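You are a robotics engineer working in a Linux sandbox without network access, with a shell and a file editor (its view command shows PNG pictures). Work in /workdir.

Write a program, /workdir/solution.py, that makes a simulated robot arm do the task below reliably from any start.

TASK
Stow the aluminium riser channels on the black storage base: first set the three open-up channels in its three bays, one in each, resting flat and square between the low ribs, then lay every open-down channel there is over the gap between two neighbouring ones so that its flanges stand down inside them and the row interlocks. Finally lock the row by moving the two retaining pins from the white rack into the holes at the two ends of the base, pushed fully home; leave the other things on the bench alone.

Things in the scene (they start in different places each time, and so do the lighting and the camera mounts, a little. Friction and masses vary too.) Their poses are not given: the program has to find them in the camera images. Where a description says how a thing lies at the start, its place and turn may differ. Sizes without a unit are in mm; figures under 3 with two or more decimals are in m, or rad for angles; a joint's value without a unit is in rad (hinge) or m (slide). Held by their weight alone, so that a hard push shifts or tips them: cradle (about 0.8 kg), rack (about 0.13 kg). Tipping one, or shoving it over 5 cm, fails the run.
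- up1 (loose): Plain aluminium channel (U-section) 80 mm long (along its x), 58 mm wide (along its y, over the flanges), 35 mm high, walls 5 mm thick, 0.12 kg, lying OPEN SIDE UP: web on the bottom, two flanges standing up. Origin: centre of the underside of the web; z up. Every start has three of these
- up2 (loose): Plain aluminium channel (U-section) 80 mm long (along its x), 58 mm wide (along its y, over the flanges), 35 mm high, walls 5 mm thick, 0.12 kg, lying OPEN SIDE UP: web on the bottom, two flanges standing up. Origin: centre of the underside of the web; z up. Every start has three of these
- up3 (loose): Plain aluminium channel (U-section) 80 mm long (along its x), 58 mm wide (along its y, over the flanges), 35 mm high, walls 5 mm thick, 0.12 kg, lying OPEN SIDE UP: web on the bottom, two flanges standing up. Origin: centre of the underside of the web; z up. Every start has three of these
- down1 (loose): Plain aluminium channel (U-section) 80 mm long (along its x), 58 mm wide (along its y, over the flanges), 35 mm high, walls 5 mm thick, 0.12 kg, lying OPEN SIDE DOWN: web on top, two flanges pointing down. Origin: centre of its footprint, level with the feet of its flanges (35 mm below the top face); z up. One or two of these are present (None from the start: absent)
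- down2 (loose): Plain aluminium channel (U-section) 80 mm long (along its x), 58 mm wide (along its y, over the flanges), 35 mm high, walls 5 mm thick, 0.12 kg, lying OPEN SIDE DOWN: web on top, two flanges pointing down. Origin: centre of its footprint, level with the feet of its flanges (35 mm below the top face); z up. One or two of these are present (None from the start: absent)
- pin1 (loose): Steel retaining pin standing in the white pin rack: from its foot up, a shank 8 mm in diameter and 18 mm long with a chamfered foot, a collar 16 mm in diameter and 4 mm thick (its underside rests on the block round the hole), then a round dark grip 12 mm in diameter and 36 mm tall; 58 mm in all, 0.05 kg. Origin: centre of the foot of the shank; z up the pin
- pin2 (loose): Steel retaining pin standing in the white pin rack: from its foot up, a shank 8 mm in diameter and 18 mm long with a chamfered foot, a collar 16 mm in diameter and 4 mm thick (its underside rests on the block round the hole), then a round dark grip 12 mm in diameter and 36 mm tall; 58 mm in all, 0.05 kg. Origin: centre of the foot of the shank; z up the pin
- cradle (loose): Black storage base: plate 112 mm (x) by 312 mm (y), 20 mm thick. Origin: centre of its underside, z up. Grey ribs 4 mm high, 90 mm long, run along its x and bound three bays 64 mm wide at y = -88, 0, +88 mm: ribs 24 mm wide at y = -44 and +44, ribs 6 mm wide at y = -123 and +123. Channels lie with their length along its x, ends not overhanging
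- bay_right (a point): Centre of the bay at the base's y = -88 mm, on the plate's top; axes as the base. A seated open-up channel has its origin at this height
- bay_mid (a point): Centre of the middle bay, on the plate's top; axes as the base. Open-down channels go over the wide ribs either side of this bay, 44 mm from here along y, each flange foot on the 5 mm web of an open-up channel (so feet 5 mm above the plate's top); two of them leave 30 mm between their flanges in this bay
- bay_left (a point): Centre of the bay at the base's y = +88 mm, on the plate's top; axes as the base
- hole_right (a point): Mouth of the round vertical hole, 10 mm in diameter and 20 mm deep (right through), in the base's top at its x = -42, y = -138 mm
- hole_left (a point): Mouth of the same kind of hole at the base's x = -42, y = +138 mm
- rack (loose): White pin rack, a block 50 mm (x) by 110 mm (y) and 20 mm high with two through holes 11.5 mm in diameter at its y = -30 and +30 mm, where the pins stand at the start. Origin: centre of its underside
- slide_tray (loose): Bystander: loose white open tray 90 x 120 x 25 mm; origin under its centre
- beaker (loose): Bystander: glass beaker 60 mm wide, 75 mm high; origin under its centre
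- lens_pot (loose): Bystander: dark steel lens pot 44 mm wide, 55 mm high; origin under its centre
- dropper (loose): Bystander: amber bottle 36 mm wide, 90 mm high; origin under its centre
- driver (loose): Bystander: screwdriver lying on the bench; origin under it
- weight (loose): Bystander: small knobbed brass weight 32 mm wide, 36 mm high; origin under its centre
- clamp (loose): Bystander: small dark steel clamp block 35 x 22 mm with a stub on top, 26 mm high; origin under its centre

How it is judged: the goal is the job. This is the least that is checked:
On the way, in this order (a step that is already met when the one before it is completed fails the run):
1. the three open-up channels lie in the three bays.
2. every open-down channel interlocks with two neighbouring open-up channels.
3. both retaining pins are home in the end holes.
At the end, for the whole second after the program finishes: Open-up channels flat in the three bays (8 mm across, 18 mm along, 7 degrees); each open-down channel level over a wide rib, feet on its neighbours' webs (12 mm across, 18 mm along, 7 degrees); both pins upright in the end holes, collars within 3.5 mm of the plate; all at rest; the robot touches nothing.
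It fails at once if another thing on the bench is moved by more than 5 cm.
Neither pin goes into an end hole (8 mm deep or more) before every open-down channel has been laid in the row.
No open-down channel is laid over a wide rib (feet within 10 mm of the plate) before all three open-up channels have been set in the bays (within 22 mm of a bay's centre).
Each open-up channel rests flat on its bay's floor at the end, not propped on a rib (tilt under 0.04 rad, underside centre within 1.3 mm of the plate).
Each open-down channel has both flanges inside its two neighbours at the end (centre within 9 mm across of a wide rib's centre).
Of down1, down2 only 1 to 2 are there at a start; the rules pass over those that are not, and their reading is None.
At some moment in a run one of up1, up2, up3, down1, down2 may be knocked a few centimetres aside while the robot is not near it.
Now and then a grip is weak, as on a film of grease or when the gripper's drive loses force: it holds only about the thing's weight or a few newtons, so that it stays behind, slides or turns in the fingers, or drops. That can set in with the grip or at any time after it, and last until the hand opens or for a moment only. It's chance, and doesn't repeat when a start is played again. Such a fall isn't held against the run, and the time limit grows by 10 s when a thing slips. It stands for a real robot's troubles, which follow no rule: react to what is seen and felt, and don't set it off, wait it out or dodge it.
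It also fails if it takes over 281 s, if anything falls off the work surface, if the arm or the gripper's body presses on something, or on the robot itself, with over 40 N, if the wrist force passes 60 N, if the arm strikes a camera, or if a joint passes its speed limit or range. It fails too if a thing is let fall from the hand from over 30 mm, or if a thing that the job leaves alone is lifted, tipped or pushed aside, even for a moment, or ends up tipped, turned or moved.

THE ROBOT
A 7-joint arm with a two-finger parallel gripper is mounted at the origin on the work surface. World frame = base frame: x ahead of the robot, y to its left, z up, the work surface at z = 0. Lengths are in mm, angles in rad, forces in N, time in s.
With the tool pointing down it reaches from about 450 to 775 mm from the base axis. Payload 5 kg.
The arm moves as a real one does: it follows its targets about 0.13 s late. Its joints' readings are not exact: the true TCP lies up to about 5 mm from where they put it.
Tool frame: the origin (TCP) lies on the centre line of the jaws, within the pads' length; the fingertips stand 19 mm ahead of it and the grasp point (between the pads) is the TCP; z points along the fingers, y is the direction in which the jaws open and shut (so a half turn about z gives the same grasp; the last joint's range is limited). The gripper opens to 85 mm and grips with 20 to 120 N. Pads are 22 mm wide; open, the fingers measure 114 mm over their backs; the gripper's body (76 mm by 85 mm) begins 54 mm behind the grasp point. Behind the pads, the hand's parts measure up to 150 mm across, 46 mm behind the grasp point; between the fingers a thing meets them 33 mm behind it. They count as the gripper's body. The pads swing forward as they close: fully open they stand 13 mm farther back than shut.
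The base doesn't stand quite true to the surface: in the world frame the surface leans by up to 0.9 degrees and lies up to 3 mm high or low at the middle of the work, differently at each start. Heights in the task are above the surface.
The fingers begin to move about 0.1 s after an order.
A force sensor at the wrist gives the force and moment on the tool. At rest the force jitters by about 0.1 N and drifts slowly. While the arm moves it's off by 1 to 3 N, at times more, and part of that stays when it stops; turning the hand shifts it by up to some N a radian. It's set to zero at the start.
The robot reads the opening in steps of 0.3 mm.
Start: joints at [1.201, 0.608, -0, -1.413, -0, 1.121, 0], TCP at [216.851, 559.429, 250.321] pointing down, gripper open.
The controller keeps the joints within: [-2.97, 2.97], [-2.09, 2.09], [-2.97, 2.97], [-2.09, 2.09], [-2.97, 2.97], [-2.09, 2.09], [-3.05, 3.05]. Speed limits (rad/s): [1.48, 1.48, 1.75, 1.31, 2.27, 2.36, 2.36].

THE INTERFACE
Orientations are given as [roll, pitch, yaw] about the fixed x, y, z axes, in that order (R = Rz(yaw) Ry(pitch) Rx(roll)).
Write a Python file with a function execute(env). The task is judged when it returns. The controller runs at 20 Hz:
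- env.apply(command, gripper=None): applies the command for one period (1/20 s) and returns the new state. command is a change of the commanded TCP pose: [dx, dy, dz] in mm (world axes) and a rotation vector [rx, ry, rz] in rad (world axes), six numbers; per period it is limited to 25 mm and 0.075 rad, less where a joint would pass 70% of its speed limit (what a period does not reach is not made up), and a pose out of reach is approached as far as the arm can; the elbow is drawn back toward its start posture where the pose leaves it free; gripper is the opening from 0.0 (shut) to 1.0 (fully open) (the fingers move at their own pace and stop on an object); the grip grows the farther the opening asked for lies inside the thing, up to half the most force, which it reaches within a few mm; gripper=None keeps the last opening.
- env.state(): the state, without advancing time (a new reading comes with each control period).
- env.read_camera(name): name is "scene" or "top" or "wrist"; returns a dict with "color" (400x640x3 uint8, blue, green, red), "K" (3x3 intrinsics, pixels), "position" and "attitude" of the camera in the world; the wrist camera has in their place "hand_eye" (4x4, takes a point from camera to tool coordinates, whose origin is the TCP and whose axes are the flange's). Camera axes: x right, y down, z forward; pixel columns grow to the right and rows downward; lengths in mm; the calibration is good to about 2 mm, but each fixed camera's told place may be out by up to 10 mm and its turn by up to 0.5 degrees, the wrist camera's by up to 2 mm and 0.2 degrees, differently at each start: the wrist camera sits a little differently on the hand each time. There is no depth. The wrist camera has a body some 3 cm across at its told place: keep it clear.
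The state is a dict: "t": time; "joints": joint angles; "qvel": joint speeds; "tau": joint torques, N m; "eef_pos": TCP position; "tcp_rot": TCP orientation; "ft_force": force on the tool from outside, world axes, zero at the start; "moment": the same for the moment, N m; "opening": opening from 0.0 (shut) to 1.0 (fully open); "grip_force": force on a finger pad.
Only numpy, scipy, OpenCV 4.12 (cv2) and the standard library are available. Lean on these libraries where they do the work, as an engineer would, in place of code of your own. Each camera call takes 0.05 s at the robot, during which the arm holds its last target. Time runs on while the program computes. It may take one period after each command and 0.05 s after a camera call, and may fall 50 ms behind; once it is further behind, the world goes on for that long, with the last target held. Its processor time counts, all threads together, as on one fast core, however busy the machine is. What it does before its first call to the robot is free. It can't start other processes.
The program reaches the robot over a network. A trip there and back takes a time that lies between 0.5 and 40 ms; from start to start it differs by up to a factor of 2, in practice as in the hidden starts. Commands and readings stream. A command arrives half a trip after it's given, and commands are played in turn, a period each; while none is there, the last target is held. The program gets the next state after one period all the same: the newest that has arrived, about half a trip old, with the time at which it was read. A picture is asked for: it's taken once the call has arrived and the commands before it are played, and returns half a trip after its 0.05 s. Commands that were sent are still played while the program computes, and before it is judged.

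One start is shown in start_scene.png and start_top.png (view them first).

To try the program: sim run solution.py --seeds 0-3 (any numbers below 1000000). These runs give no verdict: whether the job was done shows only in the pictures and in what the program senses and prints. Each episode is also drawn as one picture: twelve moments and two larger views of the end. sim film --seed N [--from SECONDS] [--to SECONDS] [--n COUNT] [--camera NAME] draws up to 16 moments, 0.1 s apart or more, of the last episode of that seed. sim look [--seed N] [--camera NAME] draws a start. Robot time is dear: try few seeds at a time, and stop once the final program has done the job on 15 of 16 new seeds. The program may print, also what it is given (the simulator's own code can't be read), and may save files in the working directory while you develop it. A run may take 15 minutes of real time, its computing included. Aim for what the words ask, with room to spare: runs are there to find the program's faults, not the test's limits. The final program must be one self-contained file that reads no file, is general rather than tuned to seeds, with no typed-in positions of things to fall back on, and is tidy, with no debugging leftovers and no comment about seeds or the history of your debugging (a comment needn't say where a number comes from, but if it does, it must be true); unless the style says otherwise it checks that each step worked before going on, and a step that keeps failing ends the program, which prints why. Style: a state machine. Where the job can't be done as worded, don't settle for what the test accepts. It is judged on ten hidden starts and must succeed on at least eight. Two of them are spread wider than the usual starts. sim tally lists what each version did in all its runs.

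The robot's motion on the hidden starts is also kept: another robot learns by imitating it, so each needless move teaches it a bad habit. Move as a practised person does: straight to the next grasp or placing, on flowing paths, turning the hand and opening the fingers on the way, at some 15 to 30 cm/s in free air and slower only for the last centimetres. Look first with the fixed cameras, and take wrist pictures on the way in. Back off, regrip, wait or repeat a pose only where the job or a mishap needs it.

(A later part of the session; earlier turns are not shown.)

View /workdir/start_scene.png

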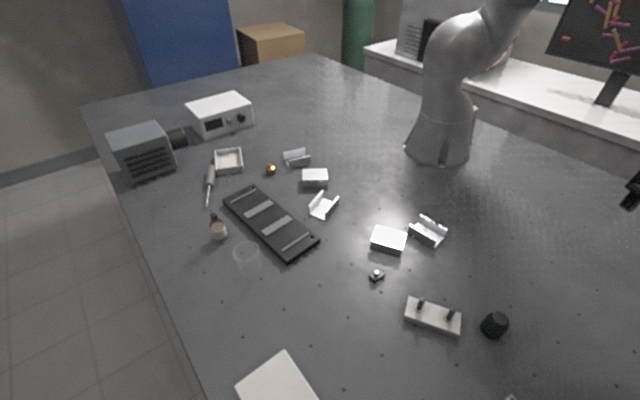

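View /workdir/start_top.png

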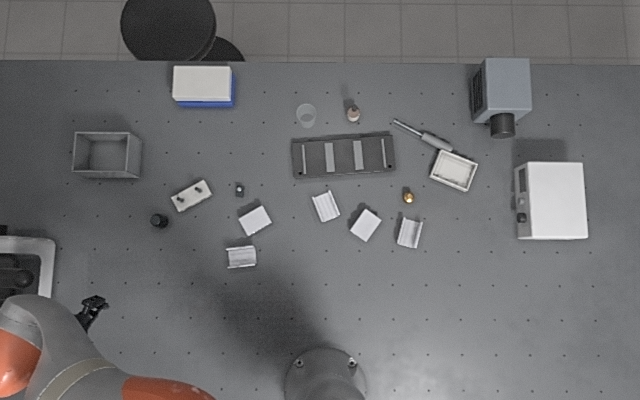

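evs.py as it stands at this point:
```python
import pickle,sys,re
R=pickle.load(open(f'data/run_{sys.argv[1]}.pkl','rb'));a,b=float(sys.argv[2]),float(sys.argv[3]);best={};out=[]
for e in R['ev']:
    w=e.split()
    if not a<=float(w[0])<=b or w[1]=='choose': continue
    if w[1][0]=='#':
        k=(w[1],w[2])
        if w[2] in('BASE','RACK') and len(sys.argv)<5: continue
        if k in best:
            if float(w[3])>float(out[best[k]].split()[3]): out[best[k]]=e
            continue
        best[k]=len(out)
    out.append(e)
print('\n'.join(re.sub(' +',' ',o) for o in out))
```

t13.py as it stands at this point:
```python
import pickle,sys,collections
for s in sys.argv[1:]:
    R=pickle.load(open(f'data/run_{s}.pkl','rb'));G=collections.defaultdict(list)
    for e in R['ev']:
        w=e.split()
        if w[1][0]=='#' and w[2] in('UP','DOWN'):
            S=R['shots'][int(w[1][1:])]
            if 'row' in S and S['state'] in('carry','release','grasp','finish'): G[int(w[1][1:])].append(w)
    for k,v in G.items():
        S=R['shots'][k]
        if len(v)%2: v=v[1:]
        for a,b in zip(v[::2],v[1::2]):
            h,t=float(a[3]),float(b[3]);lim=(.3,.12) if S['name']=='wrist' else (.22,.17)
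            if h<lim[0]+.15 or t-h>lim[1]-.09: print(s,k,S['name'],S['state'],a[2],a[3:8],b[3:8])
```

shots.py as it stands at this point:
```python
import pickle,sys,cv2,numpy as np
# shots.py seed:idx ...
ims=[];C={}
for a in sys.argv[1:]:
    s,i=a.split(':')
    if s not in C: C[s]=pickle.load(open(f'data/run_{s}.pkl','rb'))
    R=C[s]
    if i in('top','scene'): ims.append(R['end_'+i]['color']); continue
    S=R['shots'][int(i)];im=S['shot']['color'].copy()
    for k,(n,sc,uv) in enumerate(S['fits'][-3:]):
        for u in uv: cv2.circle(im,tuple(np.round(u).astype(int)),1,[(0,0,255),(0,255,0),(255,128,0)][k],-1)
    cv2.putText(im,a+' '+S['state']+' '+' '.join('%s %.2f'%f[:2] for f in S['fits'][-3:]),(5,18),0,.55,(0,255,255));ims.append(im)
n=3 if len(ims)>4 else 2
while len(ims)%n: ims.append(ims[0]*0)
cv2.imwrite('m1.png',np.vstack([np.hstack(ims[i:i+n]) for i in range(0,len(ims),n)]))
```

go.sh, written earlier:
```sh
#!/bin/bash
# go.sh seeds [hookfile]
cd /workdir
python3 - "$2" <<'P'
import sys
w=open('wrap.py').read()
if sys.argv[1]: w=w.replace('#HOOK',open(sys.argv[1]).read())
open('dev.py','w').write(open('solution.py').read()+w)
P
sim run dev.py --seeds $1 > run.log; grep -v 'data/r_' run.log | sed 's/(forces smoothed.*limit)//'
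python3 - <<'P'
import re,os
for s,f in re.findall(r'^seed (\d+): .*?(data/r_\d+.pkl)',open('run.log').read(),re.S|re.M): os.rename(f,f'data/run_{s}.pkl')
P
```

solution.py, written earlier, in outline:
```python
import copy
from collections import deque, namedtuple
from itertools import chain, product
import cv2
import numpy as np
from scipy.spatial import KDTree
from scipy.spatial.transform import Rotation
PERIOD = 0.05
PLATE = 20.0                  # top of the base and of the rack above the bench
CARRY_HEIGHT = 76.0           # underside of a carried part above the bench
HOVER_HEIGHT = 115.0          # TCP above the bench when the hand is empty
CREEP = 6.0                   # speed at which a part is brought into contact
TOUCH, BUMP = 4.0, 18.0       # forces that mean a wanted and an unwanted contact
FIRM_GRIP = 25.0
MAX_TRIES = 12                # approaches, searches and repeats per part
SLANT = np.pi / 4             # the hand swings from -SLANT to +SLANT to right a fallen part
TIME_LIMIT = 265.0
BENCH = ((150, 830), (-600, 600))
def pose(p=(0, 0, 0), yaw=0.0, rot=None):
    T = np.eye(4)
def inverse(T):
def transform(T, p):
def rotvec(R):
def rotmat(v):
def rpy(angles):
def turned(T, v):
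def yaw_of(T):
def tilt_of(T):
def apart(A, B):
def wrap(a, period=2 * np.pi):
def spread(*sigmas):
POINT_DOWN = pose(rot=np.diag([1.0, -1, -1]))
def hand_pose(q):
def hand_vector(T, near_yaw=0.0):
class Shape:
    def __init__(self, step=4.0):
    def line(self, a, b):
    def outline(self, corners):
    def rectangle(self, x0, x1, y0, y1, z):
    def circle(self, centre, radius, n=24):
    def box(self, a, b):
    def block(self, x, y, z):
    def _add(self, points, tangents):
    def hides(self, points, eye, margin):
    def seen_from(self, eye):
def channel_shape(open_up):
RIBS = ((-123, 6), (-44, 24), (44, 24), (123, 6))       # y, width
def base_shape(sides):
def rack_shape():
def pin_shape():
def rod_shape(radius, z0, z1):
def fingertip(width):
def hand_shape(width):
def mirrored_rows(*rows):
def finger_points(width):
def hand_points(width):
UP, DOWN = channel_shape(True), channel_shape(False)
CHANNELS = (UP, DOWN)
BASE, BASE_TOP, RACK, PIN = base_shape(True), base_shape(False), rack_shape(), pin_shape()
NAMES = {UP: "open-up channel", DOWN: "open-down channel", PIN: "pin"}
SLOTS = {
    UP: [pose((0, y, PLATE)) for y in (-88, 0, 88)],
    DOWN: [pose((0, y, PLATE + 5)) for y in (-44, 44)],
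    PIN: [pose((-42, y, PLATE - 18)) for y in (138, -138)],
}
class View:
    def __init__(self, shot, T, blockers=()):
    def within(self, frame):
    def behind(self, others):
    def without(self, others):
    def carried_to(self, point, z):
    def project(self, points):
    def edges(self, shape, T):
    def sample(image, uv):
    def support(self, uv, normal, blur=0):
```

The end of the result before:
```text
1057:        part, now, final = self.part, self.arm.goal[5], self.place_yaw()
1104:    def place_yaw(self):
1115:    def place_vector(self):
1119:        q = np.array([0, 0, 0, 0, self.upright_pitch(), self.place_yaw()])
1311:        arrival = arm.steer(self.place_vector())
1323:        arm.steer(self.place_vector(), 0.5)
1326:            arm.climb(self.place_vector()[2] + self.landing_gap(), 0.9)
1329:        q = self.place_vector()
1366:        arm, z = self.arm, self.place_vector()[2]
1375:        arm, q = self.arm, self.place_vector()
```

```bash
cd /workdir && ./go.sh 202; python3 evs.py 202 20 60 | grep -E 'lower|seat |!!'; sim run solution.py --seeds 300-303 | sed 's/(forces smoothed.*limit)//'
```

```text
seed 202: ran (54.8 s, 1.91 s of it while the program computed)
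  peaks : {'wrist_N': 15.56, 'joint_speed': 0.61}
  printed:
    53.3 all channels are stowed and both pins are home
seed 202 drawn, picture: /workdir/pics/film_83_202.png
1 run
20.02 lower True dz=0.3 F=[-2.5 -0.5 10. ]
20.67 seat 0 -0.4 -88.2 20.7 | -0.3 0.7 0.2
26.75 lower True dz=0.2 F=[-1.6 -0.4 7.7]
27.35 seat 0 0.1 -43.8 24.6 | -0.2 0.5 -0.1
34.16 lower True dz=-0.4 F=[-1.5 0.2 4.9]
34.77 seat 1 0.4 43.5 24.1 | 0.2 -0.9 -179.9
41.23 lower False dz=16.0 F=[ 0.2 0.8 -0.8]
41.83 lower False dz=5.9 F=[ 0.2 1. -0.8]
42.33 lower True dz=1.6 F=[-3. 0. 10.7]
42.99 seat 0 -41.6 136.0 1.3 | -0.2 0.4 0.0
51.27 lower False dz=16.0 F=[ 0. -0.5 -0.4]
51.87 lower False dz=5.9 F=[ 0.4 -0.9 -0.6]
52.37 lower True dz=1.7 F=[-2.6 -0.3 12.2]
53.02 seat 1 -42.3 -136.3 1.6 | -0.2 0.8 0.0
53.33 !! all channels are stowed and both pins are home
seed 300: ran (53.64 s, 2.69 s of it while the program computed)
  peaks : {'wrist_N': 14.48, 'joint_speed': 0.63}
  printed:
    the grip on the open-up channel is weak
    all channels are stowed and both pins are home
seed 301: ran (53.61 s, 2.56 s of it while the program computed)
  peaks : {'wrist_N': 23.56, 'joint_speed': 0.63}
  printed:
    the grip on the pin is weak
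    all channels are stowed and both pins are home
seed 302: ran (49.79 s, 2.53 s of it while the program computed)
  peaks : {'wrist_N': 16.37, 'joint_speed': 0.65}
  printed:
    all channels are stowed and both pins are home
seed 303: ran (60.2 s, 2.73 s of it while the program computed)
  peaks : {'wrist_N': 14.83, 'joint_speed': 0.66}
  printed:
    the grip on the open-up channel is weak
    all channels are stowed and both pins are home
seed 300 drawn, picture: /workdir/pics/film_87_300.png
seed 301 drawn, picture: /workdir/pics/film_87_301.png
seed 302 drawn, picture: /workdir/pics/film_87_302.png
seed 303 drawn, picture: /workdir/pics/film_87_303.png
4 run
```

```bash
cd /workdir && sim run solution.py --seeds 304-309 | sed 's/(forces smoothed.*limit)//'
```

```text
seed 304: ran (57.27 s, 2.58 s of it while the program computed)
  peaks : {'wrist_N': 15.29, 'joint_speed': 0.64}
  printed:
    all channels are stowed and both pins are home
seed 305: ran (72.83 s, 9.4 s of it while the program computed)
  peaks : {'wrist_N': 17.35, 'joint_speed': 0.61}
  printed:
    the row looks disturbed
    the row looks disturbed
    all channels are stowed and both pins are home
seed 306: ran (58.06 s, 2.51 s of it while the program computed)
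  peaks : {'wrist_N': 16.48, 'joint_speed': 0.64}
  printed:
    all channels are stowed and both pins are home
seed 307: ran (47.76 s, 1.98 s of it while the program computed)
  peaks : {'wrist_N': 16.63, 'joint_speed': 0.64}
  printed:
    all channels are stowed and both pins are home
seed 308: ran (62.12 s, 2.62 s of it while the program computed)
  peaks : {'wrist_N': 15.46, 'joint_speed': 0.64}
  printed:
    the grip on the pin is weak
    all channels are stowed and both pins are home
seed 309: ran (56.08 s, 2.76 s of it while the program computed)
  peaks : {'wrist_N': 14.4, 'joint_speed': 0.65}
  printed:
    all channels are stowed and both pins are home
seed 304 drawn, picture: /workdir/pics/film_93_304.png
seed 305 drawn, picture: /workdir/pics/film_93_305.png
seed 306 drawn, picture: /workdir/pics/film_93_306.png
seed 307 drawn, picture: /workdir/pics/film_93_307.png
seed 308 drawn, picture: /workdir/pics/film_93_308.png
seed 309 drawn, picture: /workdir/pics/film_93_309.png
6 run
```

View /workdir/pics/film_93_305.png

```bash
cd /workdir && cp pics/film_93_305.png data/final_305.png; ./go.sh 305; python3 t13.py 305; python3 evs.py 305 0 100 | grep -E 'seat |!!|inspect'
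```

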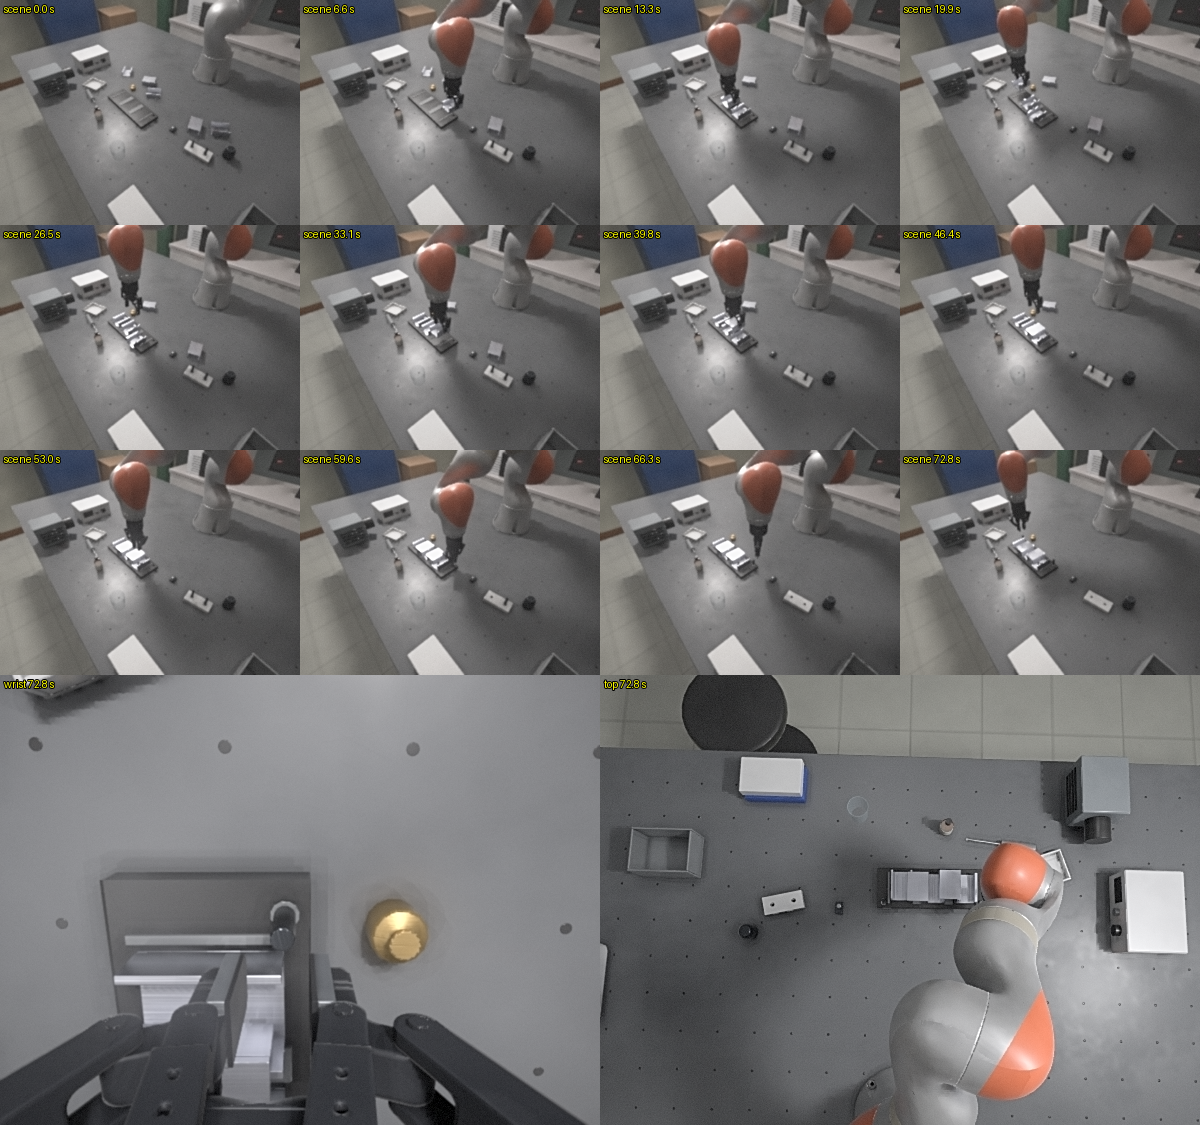

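```text
seed 305: ran (69.73 s, 6.8 s of it while the program computed)
  peaks : {'wrist_N': 18.81, 'joint_speed': 0.61}
  printed:
    24.8 the row looks disturbed
    68.2 all channels are stowed and both pins are home
seed 305 drawn, picture: /workdir/pics/film_94_305.png
1 run
305 17 wrist release UP ['0.61', 'n=101', '608.6', '-74.2', '18.8'] ['0.65', 'n=101', '607.8', '-74.1', '18.4']
305 20 top grasp UP ['0.37', 'n=116', '616.2', '27.4', '21.1'] ['0.66', 'n=115', '638.0', '26.5', '21.1']
9.04 seat 2 -0.0 88.2 21.1 | -0.1 -0.9 179.8
14.88 seat 1 -0.1 0.0 20.6 | 0.0 -0.5 179.8
22.28 seat 0 4.8 -88.6 20.5 | -0.3 0.3 0.5
24.78 !! the row looks disturbed
24.78 inspect_row
26.82 seat 0 5.4 -88.9 20.3 | -0.5 0.6 0.4
26.82 seat None 30.8 91.4 19.6 | -0.5 -0.5 -179.8
26.82 seat 1 -0.1 0.0 20.5 | -0.1 -0.5 179.9
35.14 seat 2 5.3 88.2 20.2 | -0.0 -0.7 179.5
42.02 seat 1 -5.0 44.0 24.8 | -0.8 0.4 0.0
48.52 seat 0 -5.3 -44.0 24.8 | 0.5 -0.5 179.6
57.66 seat 0 -42.9 136.7 2.2 | 0.7 0.1 0.3
67.85 seat 1 -42.2 -136.6 2.0 | 0.0 0.3 -0.0
68.20 !! all channels are stowed and both pins are home
```

```bash
cd /workdir && python3 evs.py 305 11 50 1 | grep -vE 'RACK|^[0-9.]+ [a-z_]+$'; python3 shots.py 305:11 305:15 305:16 305:17 305:21 305:26 305:27 305:31 305:32
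```

View /workdir/m1.png

```text
11.05 #9 UP 0.65 n=114 606.8 22.3 21.1 | -0.1 -0.9 -179.1
12.38 held 0.64 -0.0 -0.1 -29.8 | -0.0 -0.4 180.0 d=[ 0.2 -0.2 0. ]
12.38 #10 BASE 0.76 n=119 609.7 -73.6 -1.4 | 0.6 -0.4 1.1
12.38 #10 UP 0.74 n=108 607.0 13.1 20.7 | -0.5 -0.5 -178.8
13.19 held 0.65 0.1 -0.1 -29.5 | -0.0 -0.2 179.9 d=[ 0.1 0. -0.4]
13.19 #11 BASE 0.65 n=226 608.7 -73.8 -1.2 | 0.8 -0.4 1.1
14.22 lower True dz=0.3 F=[-1.1 -0.5 5.7]
14.88 #12 UP 0.70 n=106 606.8 14.2 21.2 | -0.8 -0.3 -178.5
14.88 #12 BASE 0.58 n=228 608.8 -73.8 -0.9 | 0.7 -0.5 0.9
14.88 seat 1 -0.1 0.0 20.6 | 0.0 -0.5 179.8
16.38 #13 UP 0.75 n=66 424.7 -383.0 -5.6 | 0.1 -0.0 43.1
17.04 #14 UP 0.81 n=119 424.5 -383.4 -5.9 | 0.1 -0.1 43.0
19.95 held 0.59 0.5 0.2 -29.0 | 0.0 -1.0 -0.0 d=[ 0.5 -0.4 -0.8]
19.95 #15 BASE 0.77 n=89 610.1 -74.2 -1.1 | 0.8 -0.5 0.9
20.62 held 0.65 0.5 -0.0 -29.1 | 0.0 -0.8 -0.0 d=[-0.1 0.3 0.1]
20.62 #16 BASE 0.59 n=138 613.8 -73.9 -1.9 | 0.9 0.1 1.4
21.62 lower True dz=0.4 F=[-1.7 0.2 10.5]
22.28 #17 UP 0.72 n=132 615.5 -162.6 17.8 | 0.5 -0.2 1.3
22.28 #17 BASE 0.60 n=152 609.7 -73.8 -1.5 | 0.8 -0.5 0.8
22.28 seat 0 4.8 -88.6 20.5 | -0.3 0.3 0.5
23.17 #18 DOWN 0.40 n=45 390.3 -186.9 -4.4 | 0.1 0.0 128.9
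23.83 #19 DOWN 0.78 n=73 387.9 -189.7 -4.9 | -0.0 -0.1 128.6
24.78 #20 UP 0.72 n=128 607.6 -65.4 20.6 | 0.0 -0.5 -180.0
24.78 !! the row looks disturbed
26.82 #21 BASE 0.62 n=257 609.0 -73.7 -1.7 | 0.9 -0.6 0.8
26.82 #21 UP 0.83 n=112 608.7 -74.0 18.8 | -0.9 0.1 -179.3
26.82 seat 0 5.4 -88.9 20.3 | -0.5 0.6 0.4
26.82 seat None 30.8 91.4 19.6 | -0.5 -0.5 -179.8
26.82 seat 1 -0.1 0.0 20.5 | -0.1 -0.5 179.9
30.21 #22 UP 0.71 n=126 639.1 19.3 19.2 | -1.4 0.1 -179.1
30.88 #23 UP 0.78 n=122 638.2 17.7 19.8 | -1.2 0.2 -179.4
32.84 held 0.74 0.1 -0.2 -29.5 | -0.0 0.3 180.0 d=[ 0. 0.1 -0.3]
32.84 #24 BASE 0.73 n=99 609.2 -73.2 -1.6 | 0.8 -0.7 0.8
32.84 #24 UP 0.56 n=88 608.7 -73.5 19.0 | -0.8 0.3 -179.2
33.47 held 0.67 0.3 -0.1 -29.5 | -0.1 0.4 180.0 d=[ 0.1 -0.1 -0.1]
33.47 #25 BASE 0.58 n=158 614.2 -73.0 -2.0 | 0.8 -0.5 0.9
34.48 lower True dz=0.3 F=[-1.2 -0.3 12. ]
35.14 #26 UP 0.71 n=130 612.6 14.8 19.8 | -0.8 0.1 -179.3
35.14 #26 BASE 0.67 n=164 609.4 -73.2 -1.6 | 0.7 -0.8 1.2
35.14 seat 2 5.3 88.2 20.2 | -0.0 -0.7 179.5
36.23 #27 DOWN 0.57 n=91 456.2 243.3 2.1 | 0.2 0.0 27.8
36.90 #28 DOWN 0.77 n=76 456.9 243.5 1.1 | 0.3 -0.2 27.9
37.51 #29 UP 0.73 n=128 607.6 -65.3 20.5 | -0.1 -0.5 -179.9
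39.54 held 0.53 0.4 -0.1 -29.3 | 0.0 -0.9 -0.0 d=[ 0.4 -0. -0.5]
39.54 #30 BASE 0.75 n=116 608.9 -73.2 -2.0 | 0.7 -0.9 1.2
39.54 #30 UP 0.76 n=98 612.6 14.7 19.5 | -0.7 0.2 -179.1
40.34 held 0.65 0.3 0.0 -29.1 | 0.0 -0.7 -0.0 d=[-0.1 -0.1 -0.2]
40.34 #31 BASE 0.53 n=176 608.6 -73.2 -2.3 | 0.8 -0.9 1.0
40.34 #31 UP 0.76 n=72 608.5 -73.7 18.5 | -1.0 0.2 -179.0
41.41 lower True dz=0.0 F=[-0.6 0.2 9. ]
42.02 #32 DOWN 0.64 n=80 607.4 -29.7 23.4 | 0.1 -0.4 1.2
42.02 #32 BASE 0.50 n=149 613.6 -73.2 -2.0 | 0.9 -0.8 1.1
42.02 seat 1 -5.0 44.0 24.8 | -0.8 0.4 0.0
43.02 #33 DOWN 0.61 n=77 387.3 -190.0 -5.0 | -0.2 -0.3 128.6
43.64 #34 DOWN 0.79 n=73 388.0 -189.6 -5.4 | -0.2 -0.3 128.7
44.19 #35 UP 0.63 n=139 613.6 -153.5 20.3 | -0.5 0.6 -0.1
44.19 #35 DOWN 0.63 n=73 607.4 -22.7 24.8 | -0.8 0.4 0.7
45.85 held 0.63 0.0 -0.0 -29.7 | -0.0 0.1 -180.0 d=[ 0.3 -0.1 -0. ]
45.85 #36 BASE 0.65 n=104 609.9 -73.6 -1.8 | 0.8 -0.8 1.1
45.85 #36 UP 0.69 n=82 608.6 -73.8 18.7 | -0.9 0.2 -178.8
46.68 held 0.62 -0.1 0.0 -30.0 | -0.0 0.2 -180.0 d=[-0.1 -0. 0.3]
46.68 #37 BASE 0.51 n=141 608.8 -73.8 -1.9 | 0.8 -0.8 1.0
46.68 #37 UP 0.77 n=77 615.3 -162.6 17.2 | 0.8 0.0 1.3
47.91 lower True dz=-0.8 F=[-1.7 0.6 8.2]
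48.52 #38 DOWN 0.69 n=82 609.5 -118.5 22.3 | -0.3 0.2 -179.1
48.52 #38 BASE 0.48 n=139 614.1 -74.0 -1.8 | 0.8 -0.7 1.3
48.52 seat 0 -5.3 -44.0 24.8 | 0.5 -0.5 179.6
```

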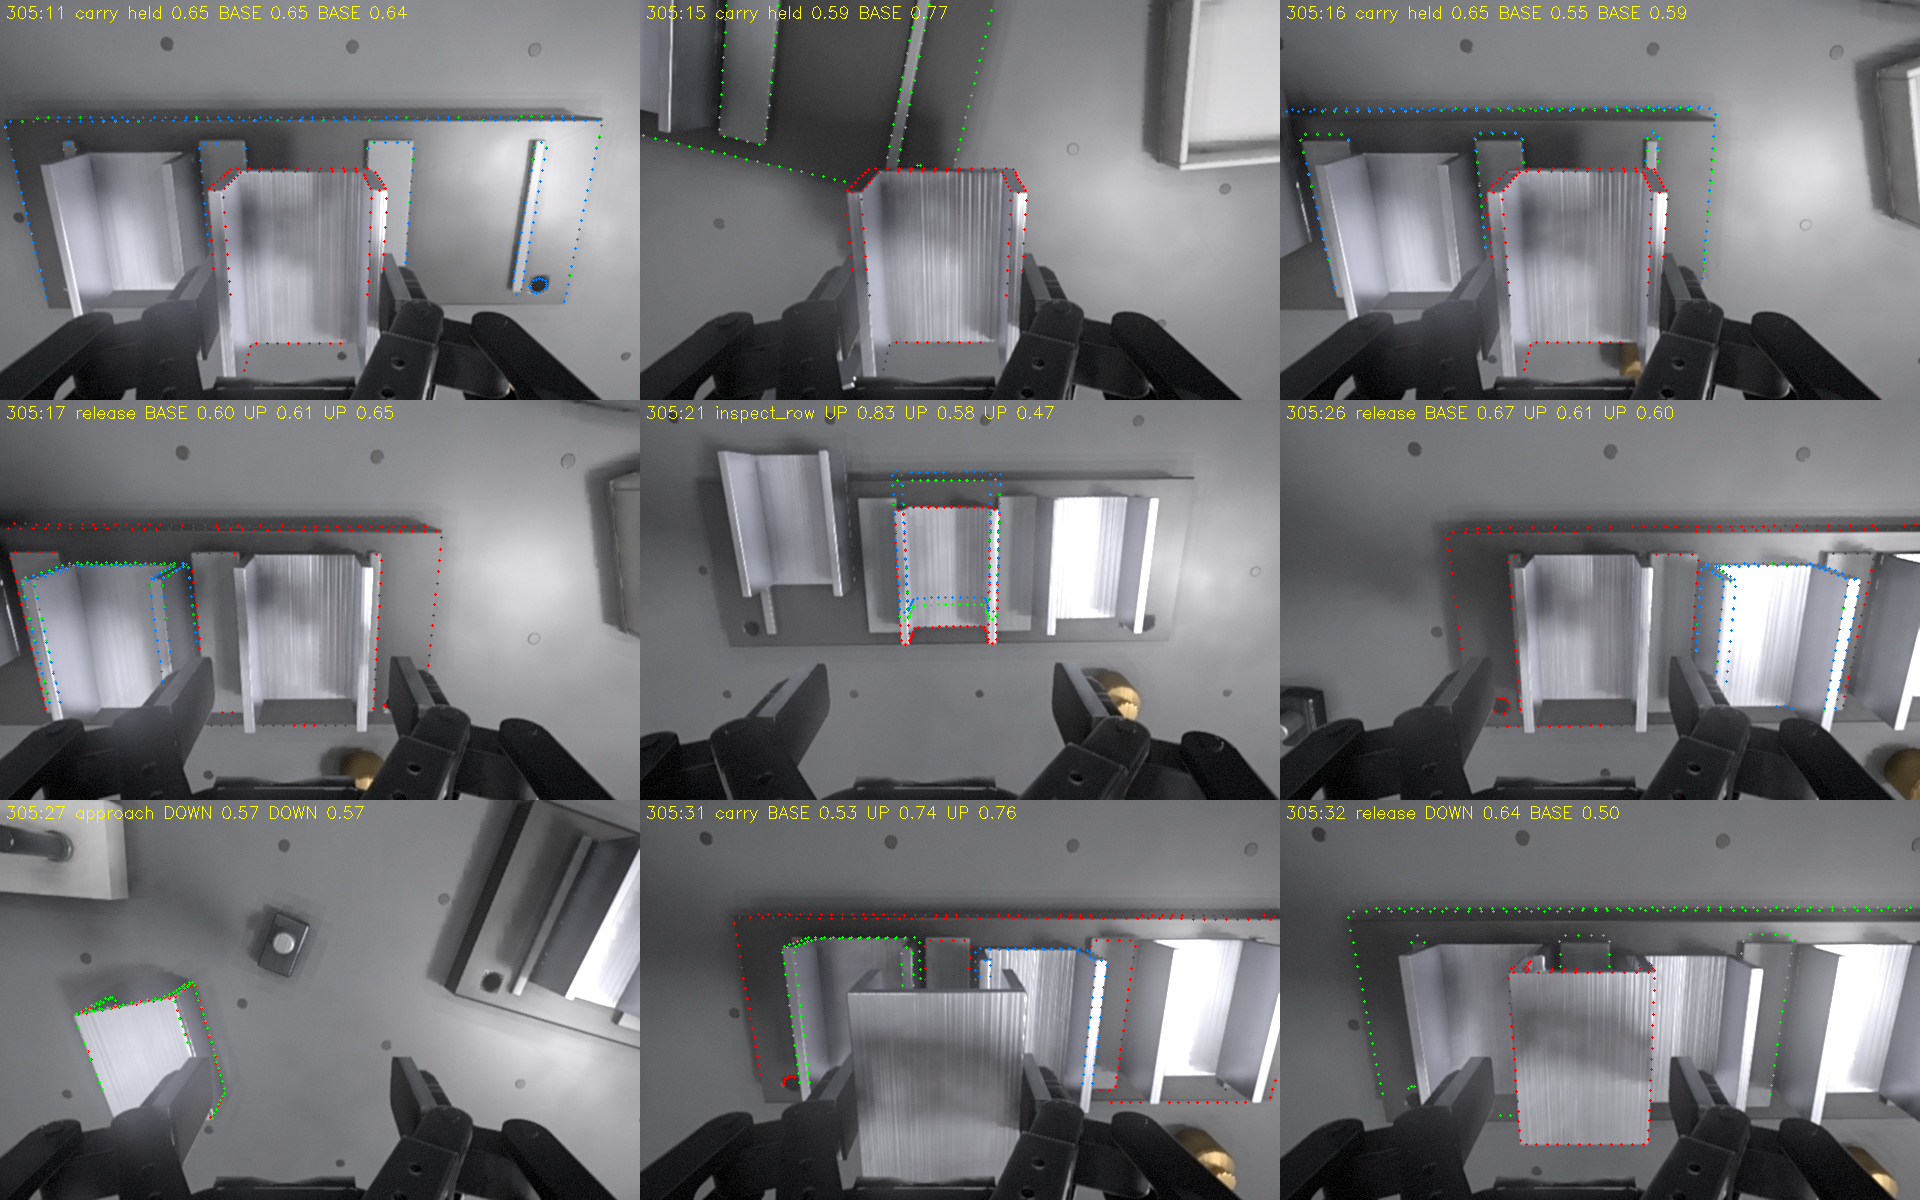

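```bash
cd /workdir && sim run solution.py --seeds 310-315 | sed 's/(forces smoothed.*limit)//'; sim tally | tail -5
```

```text
seed 310: ran (48.79 s, 2.22 s of it while the program computed)
  peaks : {'wrist_N': 12.84, 'joint_speed': 0.61}
  printed:
    all channels are stowed and both pins are home
seed 311: ran (58.73 s, 2.91 s of it while the program computed)
  peaks : {'wrist_N': 13.59, 'joint_speed': 0.66}
  printed:
    all channels are stowed and both pins are home
seed 312: ran (90.56 s, 4.53 s of it while the program computed)
  peaks : {'wrist_N': 26.57, 'joint_speed': 0.65}
  printed:
    the row looks disturbed
    unexpected contact while handling the open-down channel
    the open-down channel came to rest too high
    all channels are stowed and both pins are home
seed 313: ran (53.33 s, 2.29 s of it while the program computed)
  peaks : {'wrist_N': 16.65, 'joint_speed': 0.63}
  printed:
    all channels are stowed and both pins are home
seed 314: ran (83.63 s, 3.48 s of it while the program computed)
  peaks : {'wrist_N': 16.05, 'joint_speed': 0.59}
  printed:
    the grip on the open-down channel is weak
    the row looks disturbed
    the grip on the open-down channel is weak
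    all channels are stowed and both pins are home
seed 315: ran (47.1 s, 2.45 s of it while the program computed)
  peaks : {'wrist_N': 15.96, 'joint_speed': 0.61}
  printed:
    all channels are stowed and both pins are home
seed 310 drawn, picture: /workdir/pics/film_100_310.png
seed 311 drawn, picture: /workdir/pics/film_100_311.png
seed 312 drawn, picture: /workdir/pics/film_100_312.png
seed 313 drawn, picture: /workdir/pics/film_100_313.png
seed 314 drawn, picture: /workdir/pics/film_100_314.png
seed 315 drawn, picture: /workdir/pics/film_100_315.png
6 run
version 24, solution.py: 4 runs, on seeds 200-203; peak wrist force 16 N, highest fall 2 mm, largest shift of a thing to be left alone 0 mm
version 25, dev.py: 1 runs, on seeds 202; peak wrist force 15 N, highest fall 0 mm, largest shift of a thing to be left alone 0 mm
version 26, dev.py: 1 runs, on seeds 202; peak wrist force 16 N, highest fall 0 mm, largest shift of a thing to be left alone 0 mm
version 27, dev.py: 2 runs, on seeds 202,305; peak wrist force 19 N, highest fall 0 mm, largest shift of a thing to be left alone 0 mm
version 28, solution.py as it stands: 16 runs, on seeds 300-315; peak wrist force 27 N, highest fall 1 mm, largest shift of a thing to be left alone 0 mm
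```

```bash
cd /workdir && python3 - <<'P'
import cv2,numpy as np,glob
F={s:f for s in range(300,316) for n in(87,93,100) for f in glob.glob(f'pics/film_{n}_{s}.png')}
F.setdefault(305,'data/final_305.png')
for k,rng in enumerate((range(300,308),range(308,316))):
    ims=[]
    for s in rng:
        im=cv2.imread(F[s])
        top=cv2.resize(im[825:925,815:1015],(480,240),interpolation=cv2.INTER_CUBIC)
        sc=cv2.resize(im[530:610,975:1095],(240,160),interpolation=cv2.INTER_CUBIC)
        wr=cv2.resize(im[850:1030,80:350],(240,160))
        o=np.vstack([top,np.hstack([sc,wr])]);cv2.putText(o,str(s),(5,22),0,.8,(0,255,255),2);ims.append(o)
    cv2.imwrite(f'm{k+1}.png',np.vstack([np.hstack(ims[:4]),np.hstack(ims[4:])]))
P
```

View /workdir/m1.png

View /workdir/m2.png

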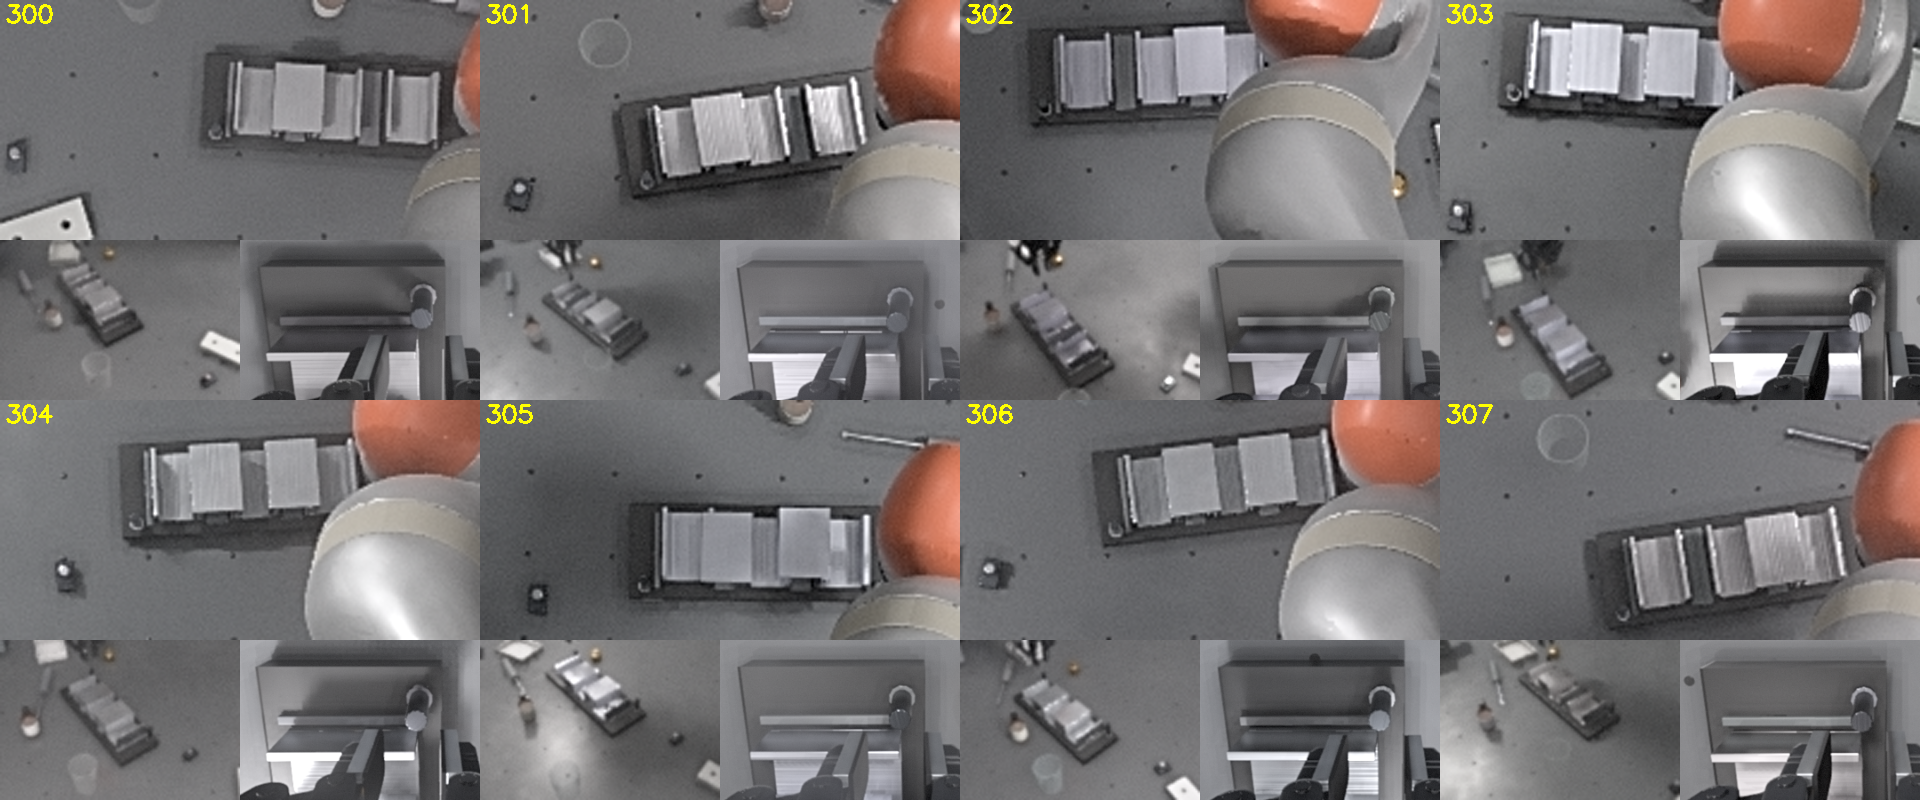

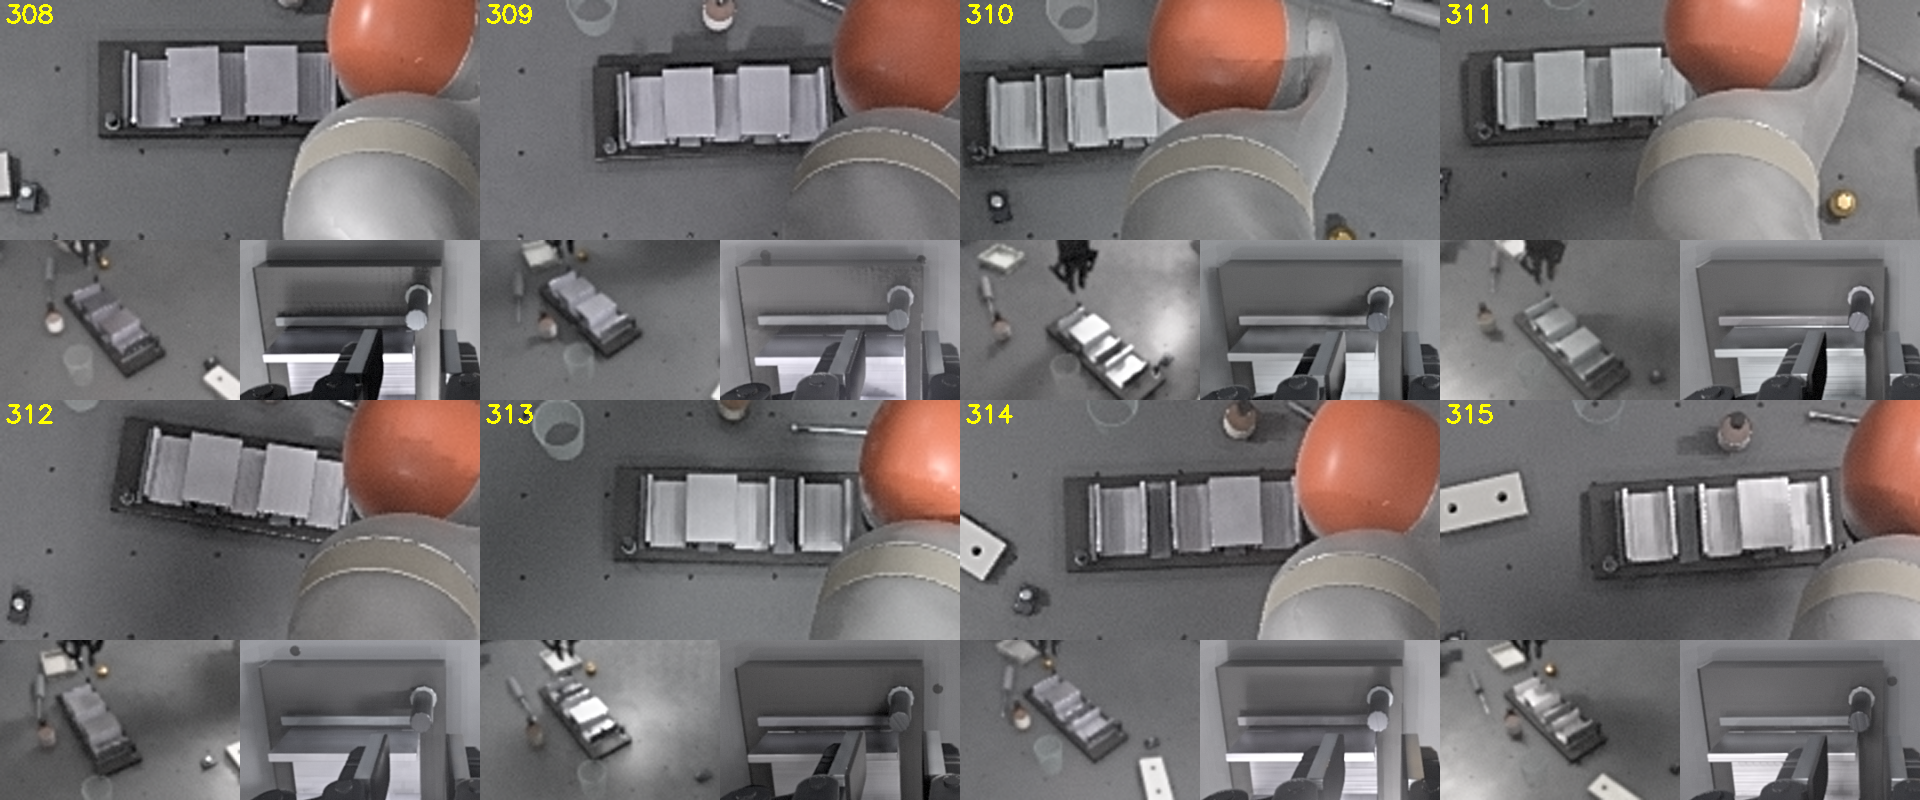

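```bash
cd /workdir && python3 - <<'P'
import cv2,numpy as np,glob
ims=[]
for s in (300,301,302,307,310,313,314,315):
    im=cv2.imread([f for n in(87,93,100) for f in glob.glob(f'pics/film_{n}_{s}.png')][0])
    o=np.vstack([cv2.resize(im[y+60:y+200,x+60:x+280],(440,280),interpolation=cv2.INTER_CUBIC) for x,y in((0,0),(900,450))]);cv2.putText(o,str(s),(5,22),0,.8,(0,255,255),2);ims.append(o)
cv2.imwrite('m1.png',np.vstack([np.hstack(ims[:4]),np.hstack(ims[4:])]))
P
sim film --seed 312 --from 24 --to 76 --n 16 --camera wrist | sed 's/picture: //' | xargs -I{} cp {} m2.png; sim film --seed 314 --from 20 --to 72 --n 16 --camera wrist | sed 's/picture: //' | xargs -I{} cp {} w.png
```

View /workdir/m1.png

View /workdir/m2.png

View /workdir/w.png

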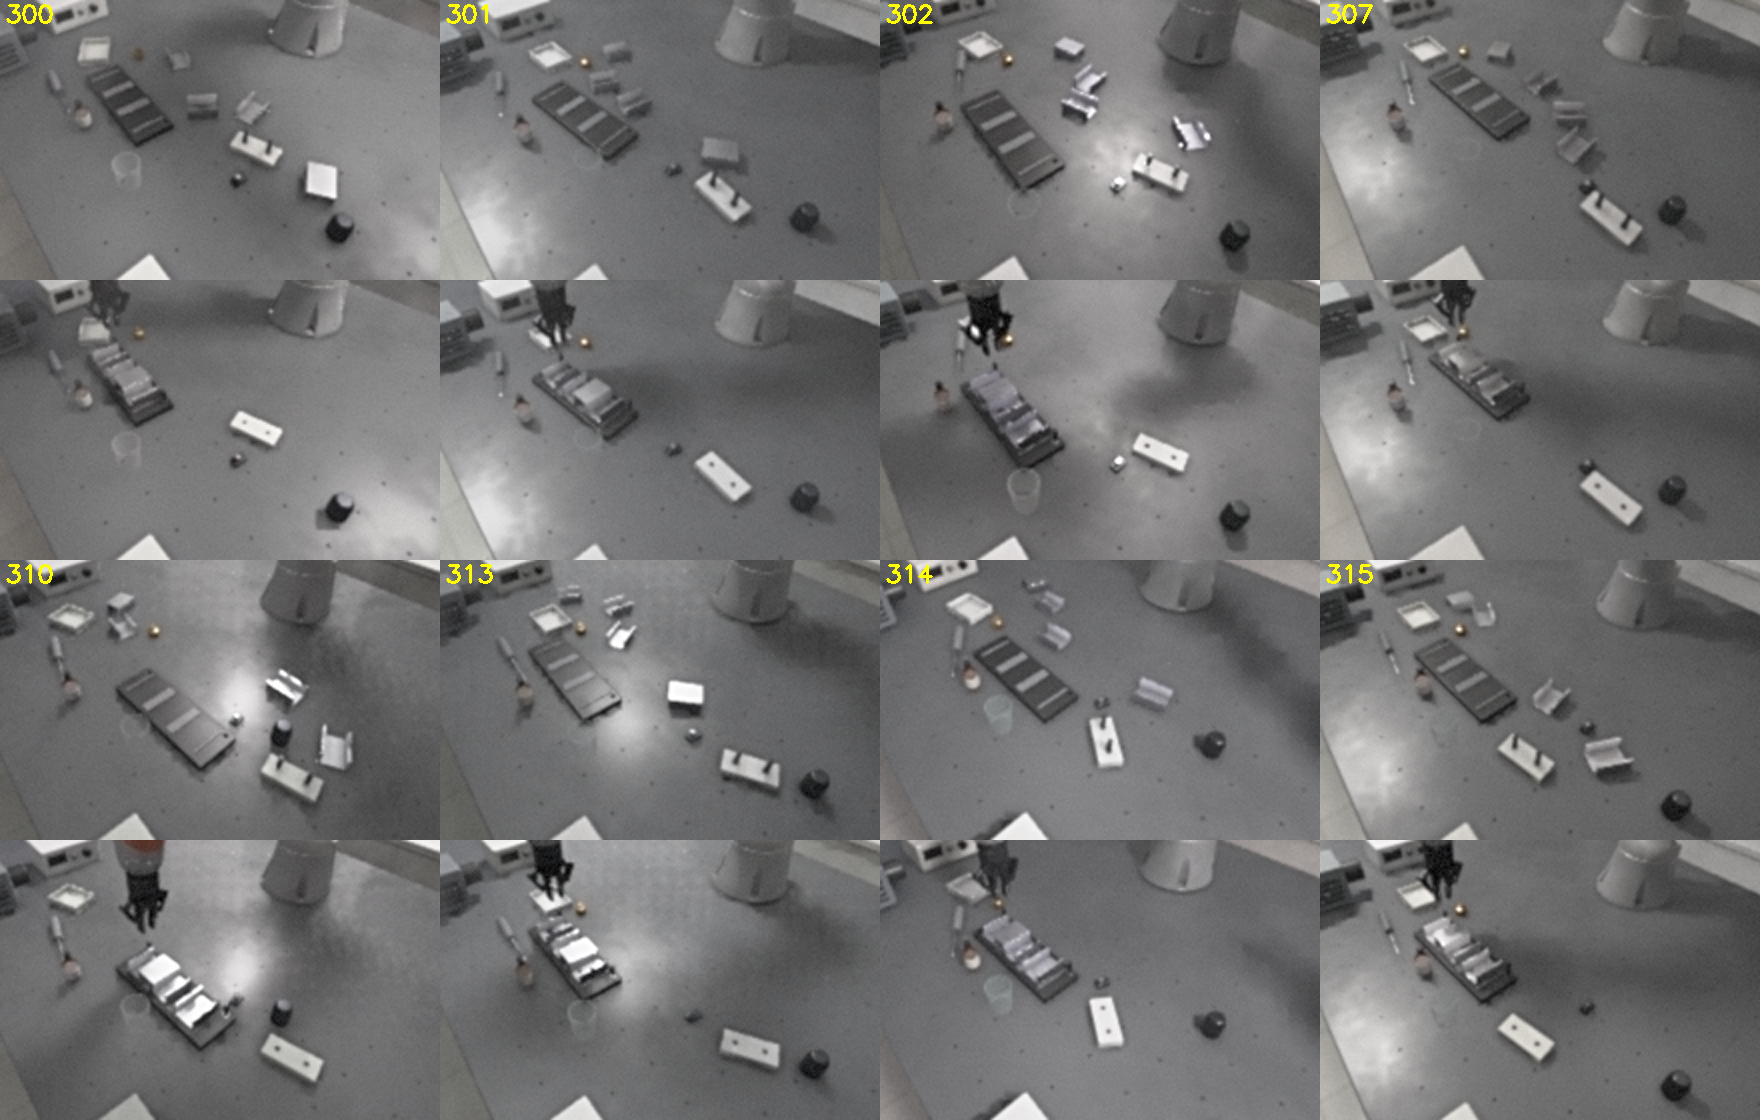

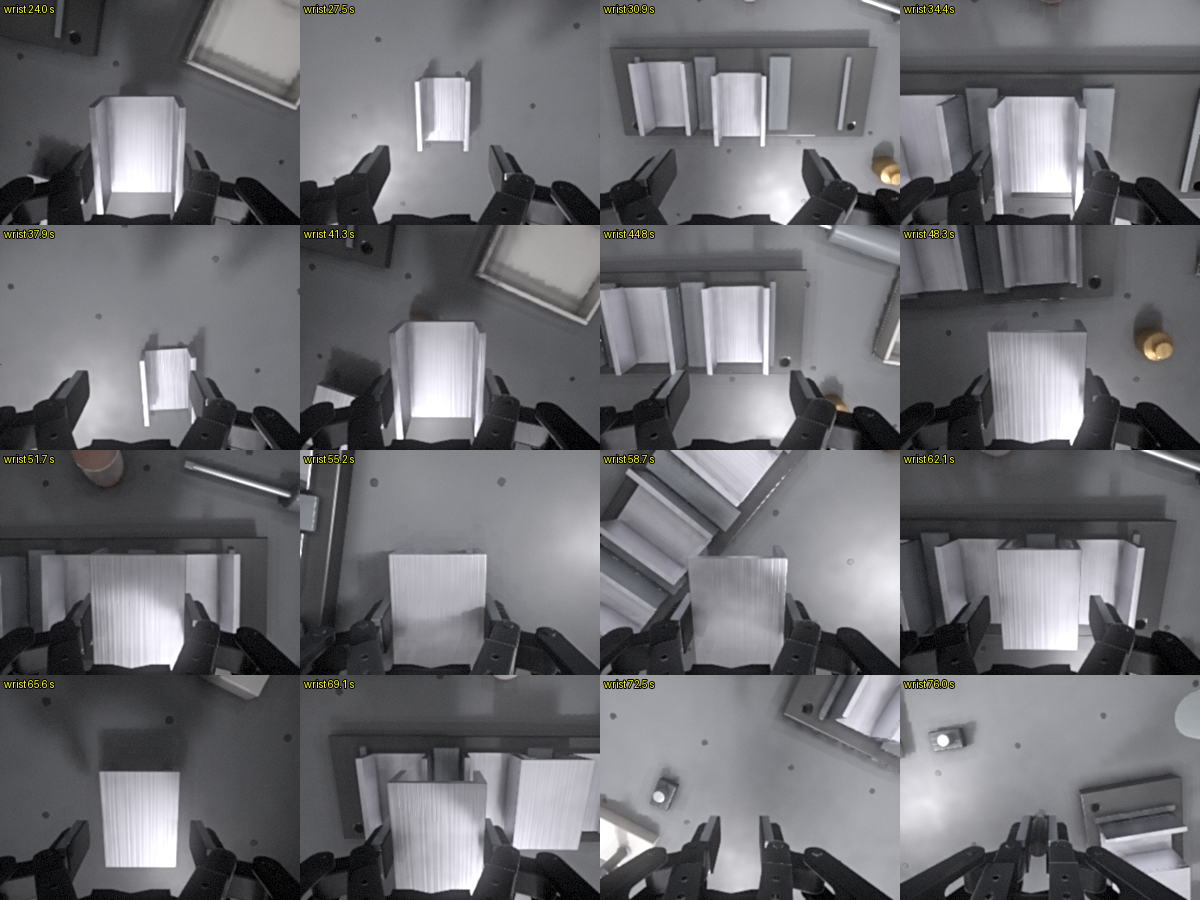

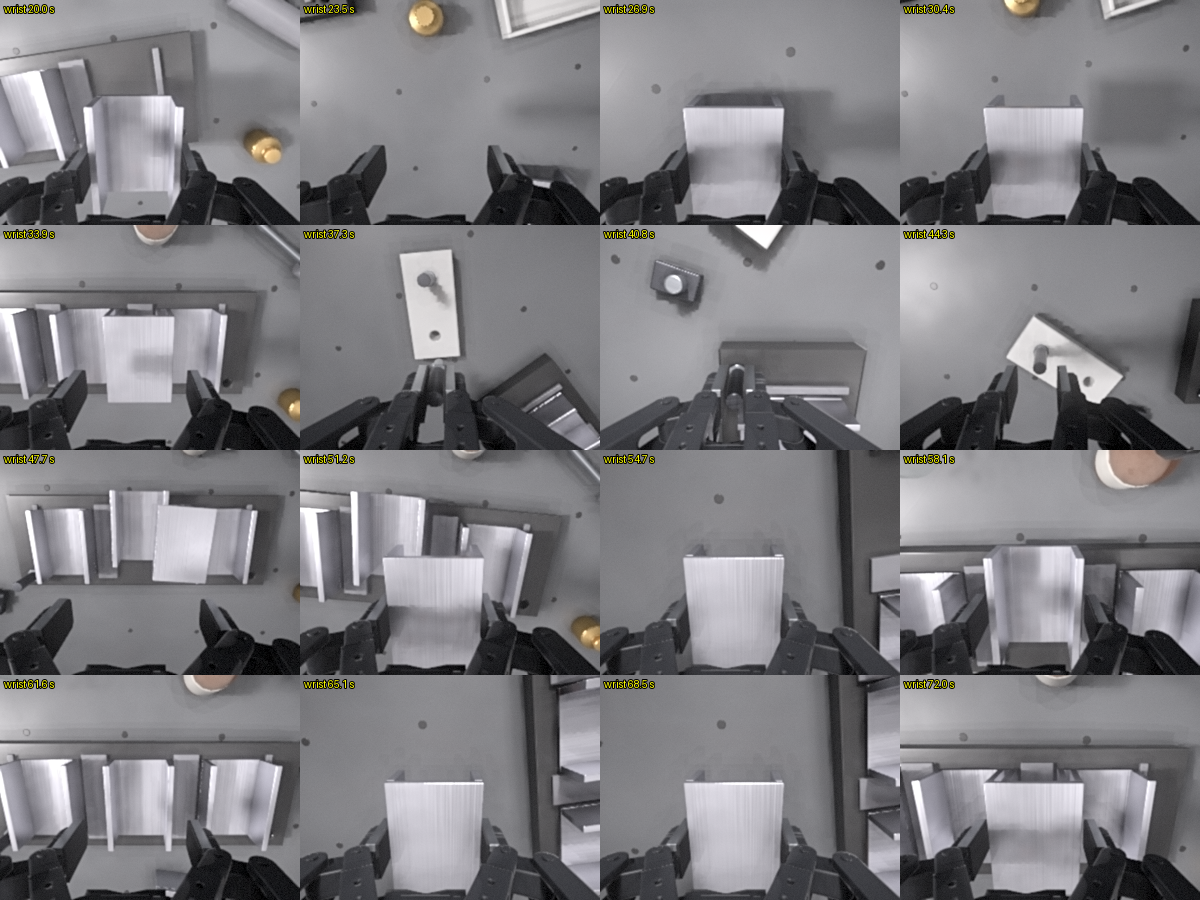

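```bash
cd /workdir && grep -niE 'seed|debug|todo|open\(|pickle' solution.py; python3 -c "import solution; print('imports ok')"; wc -l solution.py; sim tally | tail -1
```

```text
imports ok
1587 solution.py
version 28, solution.py as it stands: 16 runs, on seeds 300-315; peak wrist force 27 N, highest fall 1 mm, largest shift of a thing to be left alone 0 mm
```

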